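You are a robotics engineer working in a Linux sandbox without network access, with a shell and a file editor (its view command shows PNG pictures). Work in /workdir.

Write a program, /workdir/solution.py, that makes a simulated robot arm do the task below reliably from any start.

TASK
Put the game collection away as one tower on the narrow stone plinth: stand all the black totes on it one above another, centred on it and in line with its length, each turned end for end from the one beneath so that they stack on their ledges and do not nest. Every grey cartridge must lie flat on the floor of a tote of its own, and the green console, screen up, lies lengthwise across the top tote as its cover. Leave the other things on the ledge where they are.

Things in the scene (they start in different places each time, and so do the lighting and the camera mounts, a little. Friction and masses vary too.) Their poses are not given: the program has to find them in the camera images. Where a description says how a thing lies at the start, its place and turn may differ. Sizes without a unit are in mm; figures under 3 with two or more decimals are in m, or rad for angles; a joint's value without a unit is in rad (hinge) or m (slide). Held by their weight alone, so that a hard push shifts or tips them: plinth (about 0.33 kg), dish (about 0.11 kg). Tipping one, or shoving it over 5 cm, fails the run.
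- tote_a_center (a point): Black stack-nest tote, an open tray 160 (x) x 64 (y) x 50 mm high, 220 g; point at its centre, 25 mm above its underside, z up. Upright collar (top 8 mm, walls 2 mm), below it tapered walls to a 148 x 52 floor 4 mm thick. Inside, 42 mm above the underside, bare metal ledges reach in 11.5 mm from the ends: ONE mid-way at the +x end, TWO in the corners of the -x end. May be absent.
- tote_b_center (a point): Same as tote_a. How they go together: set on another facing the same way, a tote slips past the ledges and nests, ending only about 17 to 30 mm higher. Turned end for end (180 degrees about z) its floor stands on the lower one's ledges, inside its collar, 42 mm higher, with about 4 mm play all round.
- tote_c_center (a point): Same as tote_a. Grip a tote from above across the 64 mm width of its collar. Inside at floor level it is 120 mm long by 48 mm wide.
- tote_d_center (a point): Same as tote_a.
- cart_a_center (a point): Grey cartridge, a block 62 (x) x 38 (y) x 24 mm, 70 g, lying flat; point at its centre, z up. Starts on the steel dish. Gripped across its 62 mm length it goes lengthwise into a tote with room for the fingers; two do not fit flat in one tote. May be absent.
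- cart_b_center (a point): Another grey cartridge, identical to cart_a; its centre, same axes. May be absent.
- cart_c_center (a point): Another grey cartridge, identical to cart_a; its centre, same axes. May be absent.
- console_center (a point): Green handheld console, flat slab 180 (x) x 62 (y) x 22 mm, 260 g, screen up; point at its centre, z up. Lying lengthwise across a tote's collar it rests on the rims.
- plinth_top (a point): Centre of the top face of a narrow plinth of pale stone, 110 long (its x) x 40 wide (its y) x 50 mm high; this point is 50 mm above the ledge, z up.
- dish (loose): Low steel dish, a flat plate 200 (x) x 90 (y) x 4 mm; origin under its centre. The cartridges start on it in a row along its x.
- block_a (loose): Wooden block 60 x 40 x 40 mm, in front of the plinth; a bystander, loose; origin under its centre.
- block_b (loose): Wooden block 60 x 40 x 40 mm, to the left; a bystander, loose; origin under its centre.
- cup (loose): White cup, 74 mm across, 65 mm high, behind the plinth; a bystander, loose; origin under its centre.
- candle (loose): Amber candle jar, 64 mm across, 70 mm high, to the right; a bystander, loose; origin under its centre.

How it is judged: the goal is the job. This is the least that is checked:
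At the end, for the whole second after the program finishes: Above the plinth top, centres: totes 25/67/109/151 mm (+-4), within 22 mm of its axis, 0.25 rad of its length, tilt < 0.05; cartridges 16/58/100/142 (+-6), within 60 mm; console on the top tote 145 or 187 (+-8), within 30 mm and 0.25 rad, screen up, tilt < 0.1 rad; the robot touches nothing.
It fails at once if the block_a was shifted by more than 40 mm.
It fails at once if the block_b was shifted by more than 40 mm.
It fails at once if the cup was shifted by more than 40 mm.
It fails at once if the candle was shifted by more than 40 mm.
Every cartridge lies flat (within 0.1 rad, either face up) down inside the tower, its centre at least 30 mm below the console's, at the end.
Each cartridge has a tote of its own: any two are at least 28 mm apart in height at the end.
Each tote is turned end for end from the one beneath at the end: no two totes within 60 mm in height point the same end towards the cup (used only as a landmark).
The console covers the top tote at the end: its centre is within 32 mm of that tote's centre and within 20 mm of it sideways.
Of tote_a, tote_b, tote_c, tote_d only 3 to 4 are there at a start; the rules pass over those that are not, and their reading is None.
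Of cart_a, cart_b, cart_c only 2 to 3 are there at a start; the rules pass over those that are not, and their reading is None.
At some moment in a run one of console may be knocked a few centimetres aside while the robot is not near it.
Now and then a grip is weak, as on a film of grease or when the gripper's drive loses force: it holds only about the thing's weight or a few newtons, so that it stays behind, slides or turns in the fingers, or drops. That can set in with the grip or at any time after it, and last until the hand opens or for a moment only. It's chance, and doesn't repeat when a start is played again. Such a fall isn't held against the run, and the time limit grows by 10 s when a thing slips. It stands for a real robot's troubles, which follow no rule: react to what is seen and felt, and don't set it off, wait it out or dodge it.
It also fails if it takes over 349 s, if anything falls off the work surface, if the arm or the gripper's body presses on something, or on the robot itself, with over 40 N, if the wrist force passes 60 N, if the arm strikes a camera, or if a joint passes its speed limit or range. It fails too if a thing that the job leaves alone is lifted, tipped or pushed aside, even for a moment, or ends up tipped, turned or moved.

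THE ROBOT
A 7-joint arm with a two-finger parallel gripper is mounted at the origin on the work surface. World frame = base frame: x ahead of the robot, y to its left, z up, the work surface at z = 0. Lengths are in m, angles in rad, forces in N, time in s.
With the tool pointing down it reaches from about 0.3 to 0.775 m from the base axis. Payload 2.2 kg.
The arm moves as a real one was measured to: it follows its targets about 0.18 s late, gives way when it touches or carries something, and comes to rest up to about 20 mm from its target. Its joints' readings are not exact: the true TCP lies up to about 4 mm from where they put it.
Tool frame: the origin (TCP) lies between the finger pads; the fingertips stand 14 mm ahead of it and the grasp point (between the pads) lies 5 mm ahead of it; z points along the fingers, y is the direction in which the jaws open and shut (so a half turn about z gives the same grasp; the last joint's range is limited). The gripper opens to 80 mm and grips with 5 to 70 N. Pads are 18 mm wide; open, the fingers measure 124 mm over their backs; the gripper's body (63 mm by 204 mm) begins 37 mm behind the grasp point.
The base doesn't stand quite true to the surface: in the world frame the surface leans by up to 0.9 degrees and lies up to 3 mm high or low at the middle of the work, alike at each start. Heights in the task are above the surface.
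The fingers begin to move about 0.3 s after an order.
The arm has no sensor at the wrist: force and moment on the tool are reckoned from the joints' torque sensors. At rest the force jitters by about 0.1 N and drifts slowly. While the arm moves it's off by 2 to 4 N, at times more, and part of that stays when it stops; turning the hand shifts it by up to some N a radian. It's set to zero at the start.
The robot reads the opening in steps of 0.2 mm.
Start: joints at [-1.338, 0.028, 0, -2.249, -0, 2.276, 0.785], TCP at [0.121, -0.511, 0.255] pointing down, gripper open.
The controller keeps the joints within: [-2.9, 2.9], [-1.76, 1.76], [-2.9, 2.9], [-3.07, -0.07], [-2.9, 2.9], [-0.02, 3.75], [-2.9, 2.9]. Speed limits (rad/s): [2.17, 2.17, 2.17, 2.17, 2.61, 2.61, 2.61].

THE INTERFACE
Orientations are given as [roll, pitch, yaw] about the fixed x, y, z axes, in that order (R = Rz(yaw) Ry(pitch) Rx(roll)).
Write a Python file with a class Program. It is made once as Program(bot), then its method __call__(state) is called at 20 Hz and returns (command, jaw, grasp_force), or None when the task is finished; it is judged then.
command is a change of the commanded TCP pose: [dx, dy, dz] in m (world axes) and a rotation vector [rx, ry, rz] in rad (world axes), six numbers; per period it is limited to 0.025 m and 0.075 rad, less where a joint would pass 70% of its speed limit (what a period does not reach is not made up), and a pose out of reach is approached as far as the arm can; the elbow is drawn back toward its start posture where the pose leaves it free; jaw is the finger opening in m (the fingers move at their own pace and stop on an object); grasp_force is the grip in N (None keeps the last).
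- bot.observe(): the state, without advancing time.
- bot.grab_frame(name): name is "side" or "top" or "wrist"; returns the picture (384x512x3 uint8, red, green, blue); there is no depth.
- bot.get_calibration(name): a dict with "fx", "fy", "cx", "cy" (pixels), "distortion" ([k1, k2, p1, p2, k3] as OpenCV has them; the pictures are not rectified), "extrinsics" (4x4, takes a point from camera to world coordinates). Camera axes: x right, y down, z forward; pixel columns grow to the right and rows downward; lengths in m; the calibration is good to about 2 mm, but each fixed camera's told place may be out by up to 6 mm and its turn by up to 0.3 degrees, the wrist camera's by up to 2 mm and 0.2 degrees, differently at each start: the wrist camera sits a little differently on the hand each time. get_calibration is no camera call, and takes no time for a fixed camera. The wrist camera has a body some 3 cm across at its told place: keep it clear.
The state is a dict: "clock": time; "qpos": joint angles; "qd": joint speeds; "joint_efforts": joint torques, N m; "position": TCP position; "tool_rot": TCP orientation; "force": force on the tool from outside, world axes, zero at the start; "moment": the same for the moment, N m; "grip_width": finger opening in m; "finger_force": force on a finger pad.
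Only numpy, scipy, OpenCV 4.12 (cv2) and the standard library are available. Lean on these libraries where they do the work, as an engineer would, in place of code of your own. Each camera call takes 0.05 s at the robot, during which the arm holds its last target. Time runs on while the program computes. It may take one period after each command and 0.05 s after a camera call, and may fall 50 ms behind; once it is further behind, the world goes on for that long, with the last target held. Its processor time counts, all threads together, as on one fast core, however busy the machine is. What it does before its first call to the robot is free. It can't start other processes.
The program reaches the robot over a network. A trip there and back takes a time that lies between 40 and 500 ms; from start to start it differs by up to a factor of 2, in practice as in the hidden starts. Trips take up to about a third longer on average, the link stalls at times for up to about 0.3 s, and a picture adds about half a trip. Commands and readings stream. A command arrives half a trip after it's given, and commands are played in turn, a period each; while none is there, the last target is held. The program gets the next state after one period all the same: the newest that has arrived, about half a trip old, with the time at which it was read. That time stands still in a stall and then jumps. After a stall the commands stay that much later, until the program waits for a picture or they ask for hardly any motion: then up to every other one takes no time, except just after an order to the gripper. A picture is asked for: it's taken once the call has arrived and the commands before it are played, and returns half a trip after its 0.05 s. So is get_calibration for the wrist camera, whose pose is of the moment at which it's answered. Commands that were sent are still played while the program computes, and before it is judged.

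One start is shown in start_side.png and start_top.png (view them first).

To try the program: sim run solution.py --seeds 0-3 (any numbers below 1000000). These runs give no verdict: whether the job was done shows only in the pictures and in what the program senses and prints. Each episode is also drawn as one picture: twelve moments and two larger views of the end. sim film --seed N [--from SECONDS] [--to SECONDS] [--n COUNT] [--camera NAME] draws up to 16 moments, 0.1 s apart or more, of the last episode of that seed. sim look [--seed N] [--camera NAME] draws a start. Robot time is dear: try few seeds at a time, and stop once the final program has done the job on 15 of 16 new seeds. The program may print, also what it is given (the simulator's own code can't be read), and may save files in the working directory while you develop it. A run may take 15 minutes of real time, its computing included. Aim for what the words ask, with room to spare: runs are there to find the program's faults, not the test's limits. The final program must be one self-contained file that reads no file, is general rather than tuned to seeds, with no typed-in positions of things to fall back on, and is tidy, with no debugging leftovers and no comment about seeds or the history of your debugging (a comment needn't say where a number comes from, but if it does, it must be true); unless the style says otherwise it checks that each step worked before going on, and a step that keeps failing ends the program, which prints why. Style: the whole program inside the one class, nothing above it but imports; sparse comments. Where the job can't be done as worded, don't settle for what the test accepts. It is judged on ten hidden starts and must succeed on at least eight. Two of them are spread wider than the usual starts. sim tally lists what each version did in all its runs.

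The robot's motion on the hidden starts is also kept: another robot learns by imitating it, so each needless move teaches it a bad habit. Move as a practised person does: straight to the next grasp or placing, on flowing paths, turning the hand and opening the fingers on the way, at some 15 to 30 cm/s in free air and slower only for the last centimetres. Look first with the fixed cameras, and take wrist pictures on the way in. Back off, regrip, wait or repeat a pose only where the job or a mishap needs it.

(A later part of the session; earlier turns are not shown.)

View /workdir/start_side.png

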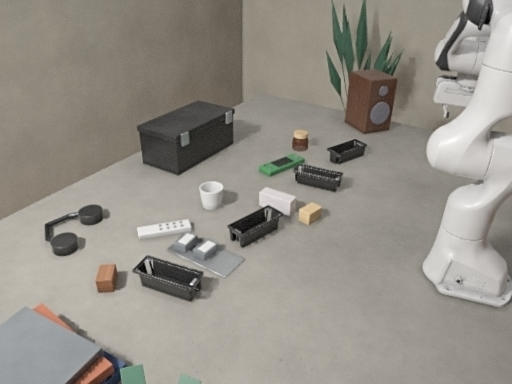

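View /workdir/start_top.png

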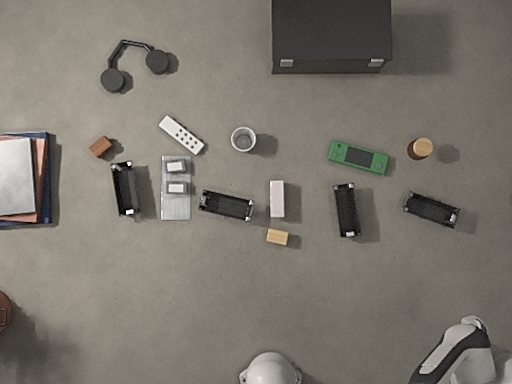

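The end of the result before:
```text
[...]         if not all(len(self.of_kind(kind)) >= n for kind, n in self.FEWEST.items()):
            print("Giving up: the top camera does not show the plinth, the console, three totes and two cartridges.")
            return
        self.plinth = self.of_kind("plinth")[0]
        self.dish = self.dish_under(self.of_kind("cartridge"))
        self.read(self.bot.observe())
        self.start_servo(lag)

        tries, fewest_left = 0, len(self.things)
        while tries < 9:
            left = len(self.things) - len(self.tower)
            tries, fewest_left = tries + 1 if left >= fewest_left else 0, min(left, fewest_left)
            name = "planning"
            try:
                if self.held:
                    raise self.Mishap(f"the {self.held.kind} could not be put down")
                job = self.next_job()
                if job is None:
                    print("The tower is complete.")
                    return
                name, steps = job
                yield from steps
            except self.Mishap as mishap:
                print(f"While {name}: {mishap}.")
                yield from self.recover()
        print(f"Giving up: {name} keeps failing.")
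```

```bash
cd /workdir; sed -n 250,270p dev/part_task.py; cat dev/replay2.py dev/brief.py dev/zoom.py; ls data data/keep; sim tally | tail -30
```

```text
        if not totes and not cartridges:
            return "covering the tower", self.cover(console)
        if self.console_in_the_way(console, level + len(totes)):
            return "moving the console clear", self.move_aside(console)
        plan = self.plan_order() if totes else []

        if cartridges:
            empty = [t for t in self.tower[-1:] + [t for t, _ in plan] if not t.cartridge]
            if len(empty) < len(cartridges):
                raise self.Mishap("no empty tote is left for a cartridge")
            ready = [t for t in empty if t not in self.tower or len(empty) == len(cartridges)]
            fit_now = [t for t in ready if self.loading_pose(t)[0] > 0]
            fit_later = [t for t, _ in plan[1:] if not t.cartridge and self.loading_pose(t, level + 1)[0] > 0]
            urgent = [c for c in cartridges if self.choose_grip(c, level=level + 1).blocked]
            if urgent or len(fit_later) < len(cartridges) or plan[0][0] in fit_now:
                grips = {c: self.choose_grip(c) for c in cartridges}
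                cartridge = min(cartridges, key=lambda c: (grips[c].blocked, self.height(c.T) < .012, c not in urgent,
                                                           self.distance(c.T, self.pose(*self.goal))))
                if grips[cartridge].blocked:
                    return "moving a cartridge clear", self.move_aside(cartridge, (0., np.pi))
                if not fit_now:
import pickle,numpy as np,sys,glob,time
exec(''.join(open(f'dev/part_{p}.py').read() for p in ('head','vision','ctrl','task')))
class Q(Program):
    def fit(s,*a):
        r=super().fit(*a);s.q.append(round(float(r[1]),2));return r
P=Q(None);rng=np.random.default_rng(0);S=[];A=[]
for fn in sys.argv[1:]:
  for i,v in enumerate(pickle.load(open(fn,'rb'))[1][:30]):
    f=[f for f in v['fits'] if f[0]=='tote' and f[4][0]==.01]
    if v['cal']['fx']<400 and f:
        w=P.make_view(v['im'],v['cal'],v['cam']);w.usable=v['usable'];G=max(f[:1]+f[2:3],key=lambda f:f[3])[2];R=[];qs=[]
        for k in range(5):
            P.q=[];T=P.locate(w,'tote',P.nudged(G,rng.normal(size=6)*[.005,.005,.002,.004,.004,.03]),.024);qs.append(max(P.q[::2]))
            if T is not None: R.append(P.difference(T,G if T[:3,0]@G[:3,0]>0 else G@P.pose(yaw=np.pi)))
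        R=np.array(R).reshape(-1,6)*1e3;sp=np.ptp(R,axis=0) if len(R) else np.ones(6)*9;S.append(sp);A.append(min(qs))
        if len(R)<5 or sp[:2].max()>1.8 or sp[3:5].max()>35: print(fn[-8:],i,len(R),qs,sp.round(1))
print(len(S),np.mean(S,0).round(2),np.percentile(A,[0,5,50]))
import pickle,sys,re,numpy as np
for s in sys.argv[1:]:
    L,V,EV=pickle.load(open(f'data/run_{s}.pkl','rb'));print('== seed',s,'lag %.2f'%np.median([l[4] for l in L]))
    for e in EV:
        n=[float(x) for x in re.findall(r'-?\d+\.?\d*',e.split(' d ')[-1].split(']')[0])] if ' d [' in e else []
        q=[float(x) for x in re.findall(r"'(\d\.\d\d)'",e)]
        if 'MISHAP' in e or 'None d' in e or ('JOB' in e and ('mov' in e or 'find' in e or 'check' in e)) or ('inhand' in e and (max(map(abs,n[:3]))>3.2 or len(q)>2)) or ('locate' in e and max(q)<.7): print('  ',e[:175])
    for key in ('picked err','release err'):
        a=np.array([[float(x) for x in e.split('[')[1].split(']')[0].split()] for e in EV if key in e]);print('  ',key,'max',abs(a).max(0),'z min',a[:,2].min())
    print('   tower',*[re.sub(r' +',' ',EV[i-1].split('[')[1].split(']')[0]) for i,e in enumerate(EV) if 'LOOKBIAS' in e],sep='\n      ');print('      plinth',[e for e in EV if 'LOOKBIAS' in e][-1].split('plinth')[1])
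    f=np.array([l[0]['finger_force'] for l in L]);w=np.array([l[0]['grip_width'] for l in L]);ld=np.array([l[7] for l in L]);last=-99
    for i in np.where((ld>0)&(f<30))[0]:
        if i-last>20: print('   weak t=%.1f z=%.0f'%(L[i][0]['clock'],L[i][0]['position'][2]*1e3),f[i-2:i+14].round().astype(int),(w[i-2:i+14]*1e3).round().astype(int))
        last=i
import pickle,numpy as np,cv2,sys
exec(open('solution.py').read());P=Program(None);o=[]
for a in sys.argv[1:]:
  s,i=a.split(':');v=pickle.load(open(f'data/run_{s}.pkl','rb'))[1][int(i)];w=P.make_view(v['im'],v['cal'],v['cam'])
  im=cv2.resize((255*(v['im'][...,::-1]/255)**.75).astype(np.uint8),None,fx=1.9,fy=1.9,interpolation=cv2.INTER_CUBIC)
  for k in {f[0] for f in v['fits']}:
    f=max([f for f in v['fits'] if f[0]==k],key=lambda f:f[3]);T=f[2];print(a,k,np.round(T[:3,3]*1e3,1),'from',np.round(f[1][:3,3]*1e3,1),round(f[3],2))
    for p in P.project(w,P.apply(T,P.edge_points(w,k,T)[0])).reshape(-1,2):
      if abs(p).max()<2000: cv2.circle(im,tuple(np.round(p*1.9+.45).astype(int)),1,(0,0,255),-1)
  cv2.putText(im,a,(5,25),0,.8,(0,255,255),2);o.append(im)
if len(o)%2:o.append(o[0]*0)
cv2.imwrite('/tmp/c.png',np.vstack([np.hstack(o[i:i+2]) for i in range(0,len(o),2)]))
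data:
geo2.pkl
keep
probe.pkl
probe2.pkl
run_0.pkl
run_1.pkl
run_15.pkl
run_16.pkl
run_18.pkl
run_19.pkl
run_2.pkl
run_3.pkl
run_5.pkl
run_6.pkl
run_7.pkl
run_8.pkl
run_9.pkl
s0.pkl
s1.pkl
s10.pkl
s11.pkl
s12.pkl
s13.pkl
s14.pkl
s15.pkl
s16.pkl
s17.pkl
s18.pkl
s19.pkl
s2.pkl
s20.pkl
s21.pkl
s22.pkl
s23.pkl
s24.pkl
s25.pkl
s26.pkl
s27.pkl
s28.pkl
s29.pkl
s3.pkl
s30.pkl
s31.pkl
s32.pkl
s33.pkl
s34.pkl
s35.pkl
s36.pkl
s37.pkl
s38.pkl
s39.pkl
s4.pkl
s40.pkl
s41.pkl
s42.pkl
s43.pkl
s44.pkl
s45.pkl
s46.pkl
s47.pkl
s48.pkl
s49.pkl
s5.pkl
s50.pkl
s51.pkl
s52.pkl
s53.pkl
s54.pkl
s55.pkl
s56.pkl
s57.pkl
s58.pkl
s59.pkl
s6.pkl
s60.pkl
s61.pkl
s62.pkl
s63.pkl
s7.pkl
s8.pkl
s9.pkl

data/keep:
a0.pkl
a1.pkl
a2.pkl
a5.pkl
b2.pkl
b3.pkl
c6.pkl
c7.pkl
c8.pkl
c9.pkl
geo2.pkl
geo3.pkl
versions 1-14: 78 runs
version 15, dev/trial_2.py: 1 runs, on seeds 2; peak wrist force 2 N, highest fall 0 mm, largest shift of a thing to be left alone 0 mm
version 16, dev/trial_18.py: 1 runs, on seeds 18; peak wrist force 0 N, highest fall 0 mm, largest shift of a thing to be left alone 0 mm
version 17, dev/trial_2.py: 1 runs, on seeds 2; peak wrist force 8 N, highest fall 1 mm, largest shift of a thing to be left alone 0 mm
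version 18, dev/trial_3.py: 1 runs, on seeds 3; peak wrist force 7 N, highest fall 1 mm, largest shift of a thing to be left alone 0 mm
version 19, dev/trial_19.py: 1 runs, on seeds 19; peak wrist force 11 N, highest fall 1 mm, largest shift of a thing to be left alone 0 mm
version 20, dev/trial_18.py: 1 runs, on seeds 18; peak wrist force 7 N, highest fall 1 mm, largest shift of a thing to be left alone 5 mm
version 21, dev/trial_16.py: 1 runs, on seeds 16; peak wrist force 7 N, highest fall 1 mm, largest shift of a thing to be left alone 0 mm
version 22, dev/trial_15.py: 1 runs, on seeds 15; peak wrist force 9 N, highest fall 1 mm, largest shift of a thing to be left alone 0 mm
version 23, dev/trial_9.py: 1 runs, on seeds 9; peak wrist force 32 N, highest fall 55 mm, largest shift of a thing to be left alone 0 mm
version 24, dev/trial_8.py: 1 runs, on seeds 8; peak wrist force 7 N, highest fall 70 mm, largest shift of a thing to be left alone 3 mm
version 25, dev/trial_6.py: 1 runs, on seeds 6; peak wrist force 11 N, highest fall 57 mm, largest shift of a thing to be left alone 15 mm
version 26, dev/trial_7.py: 1 runs, on seeds 7; peak wrist force 8 N, highest fall 51 mm, largest shift of a thing to be left alone 0 mm
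The program as it stands hasn't run.
```

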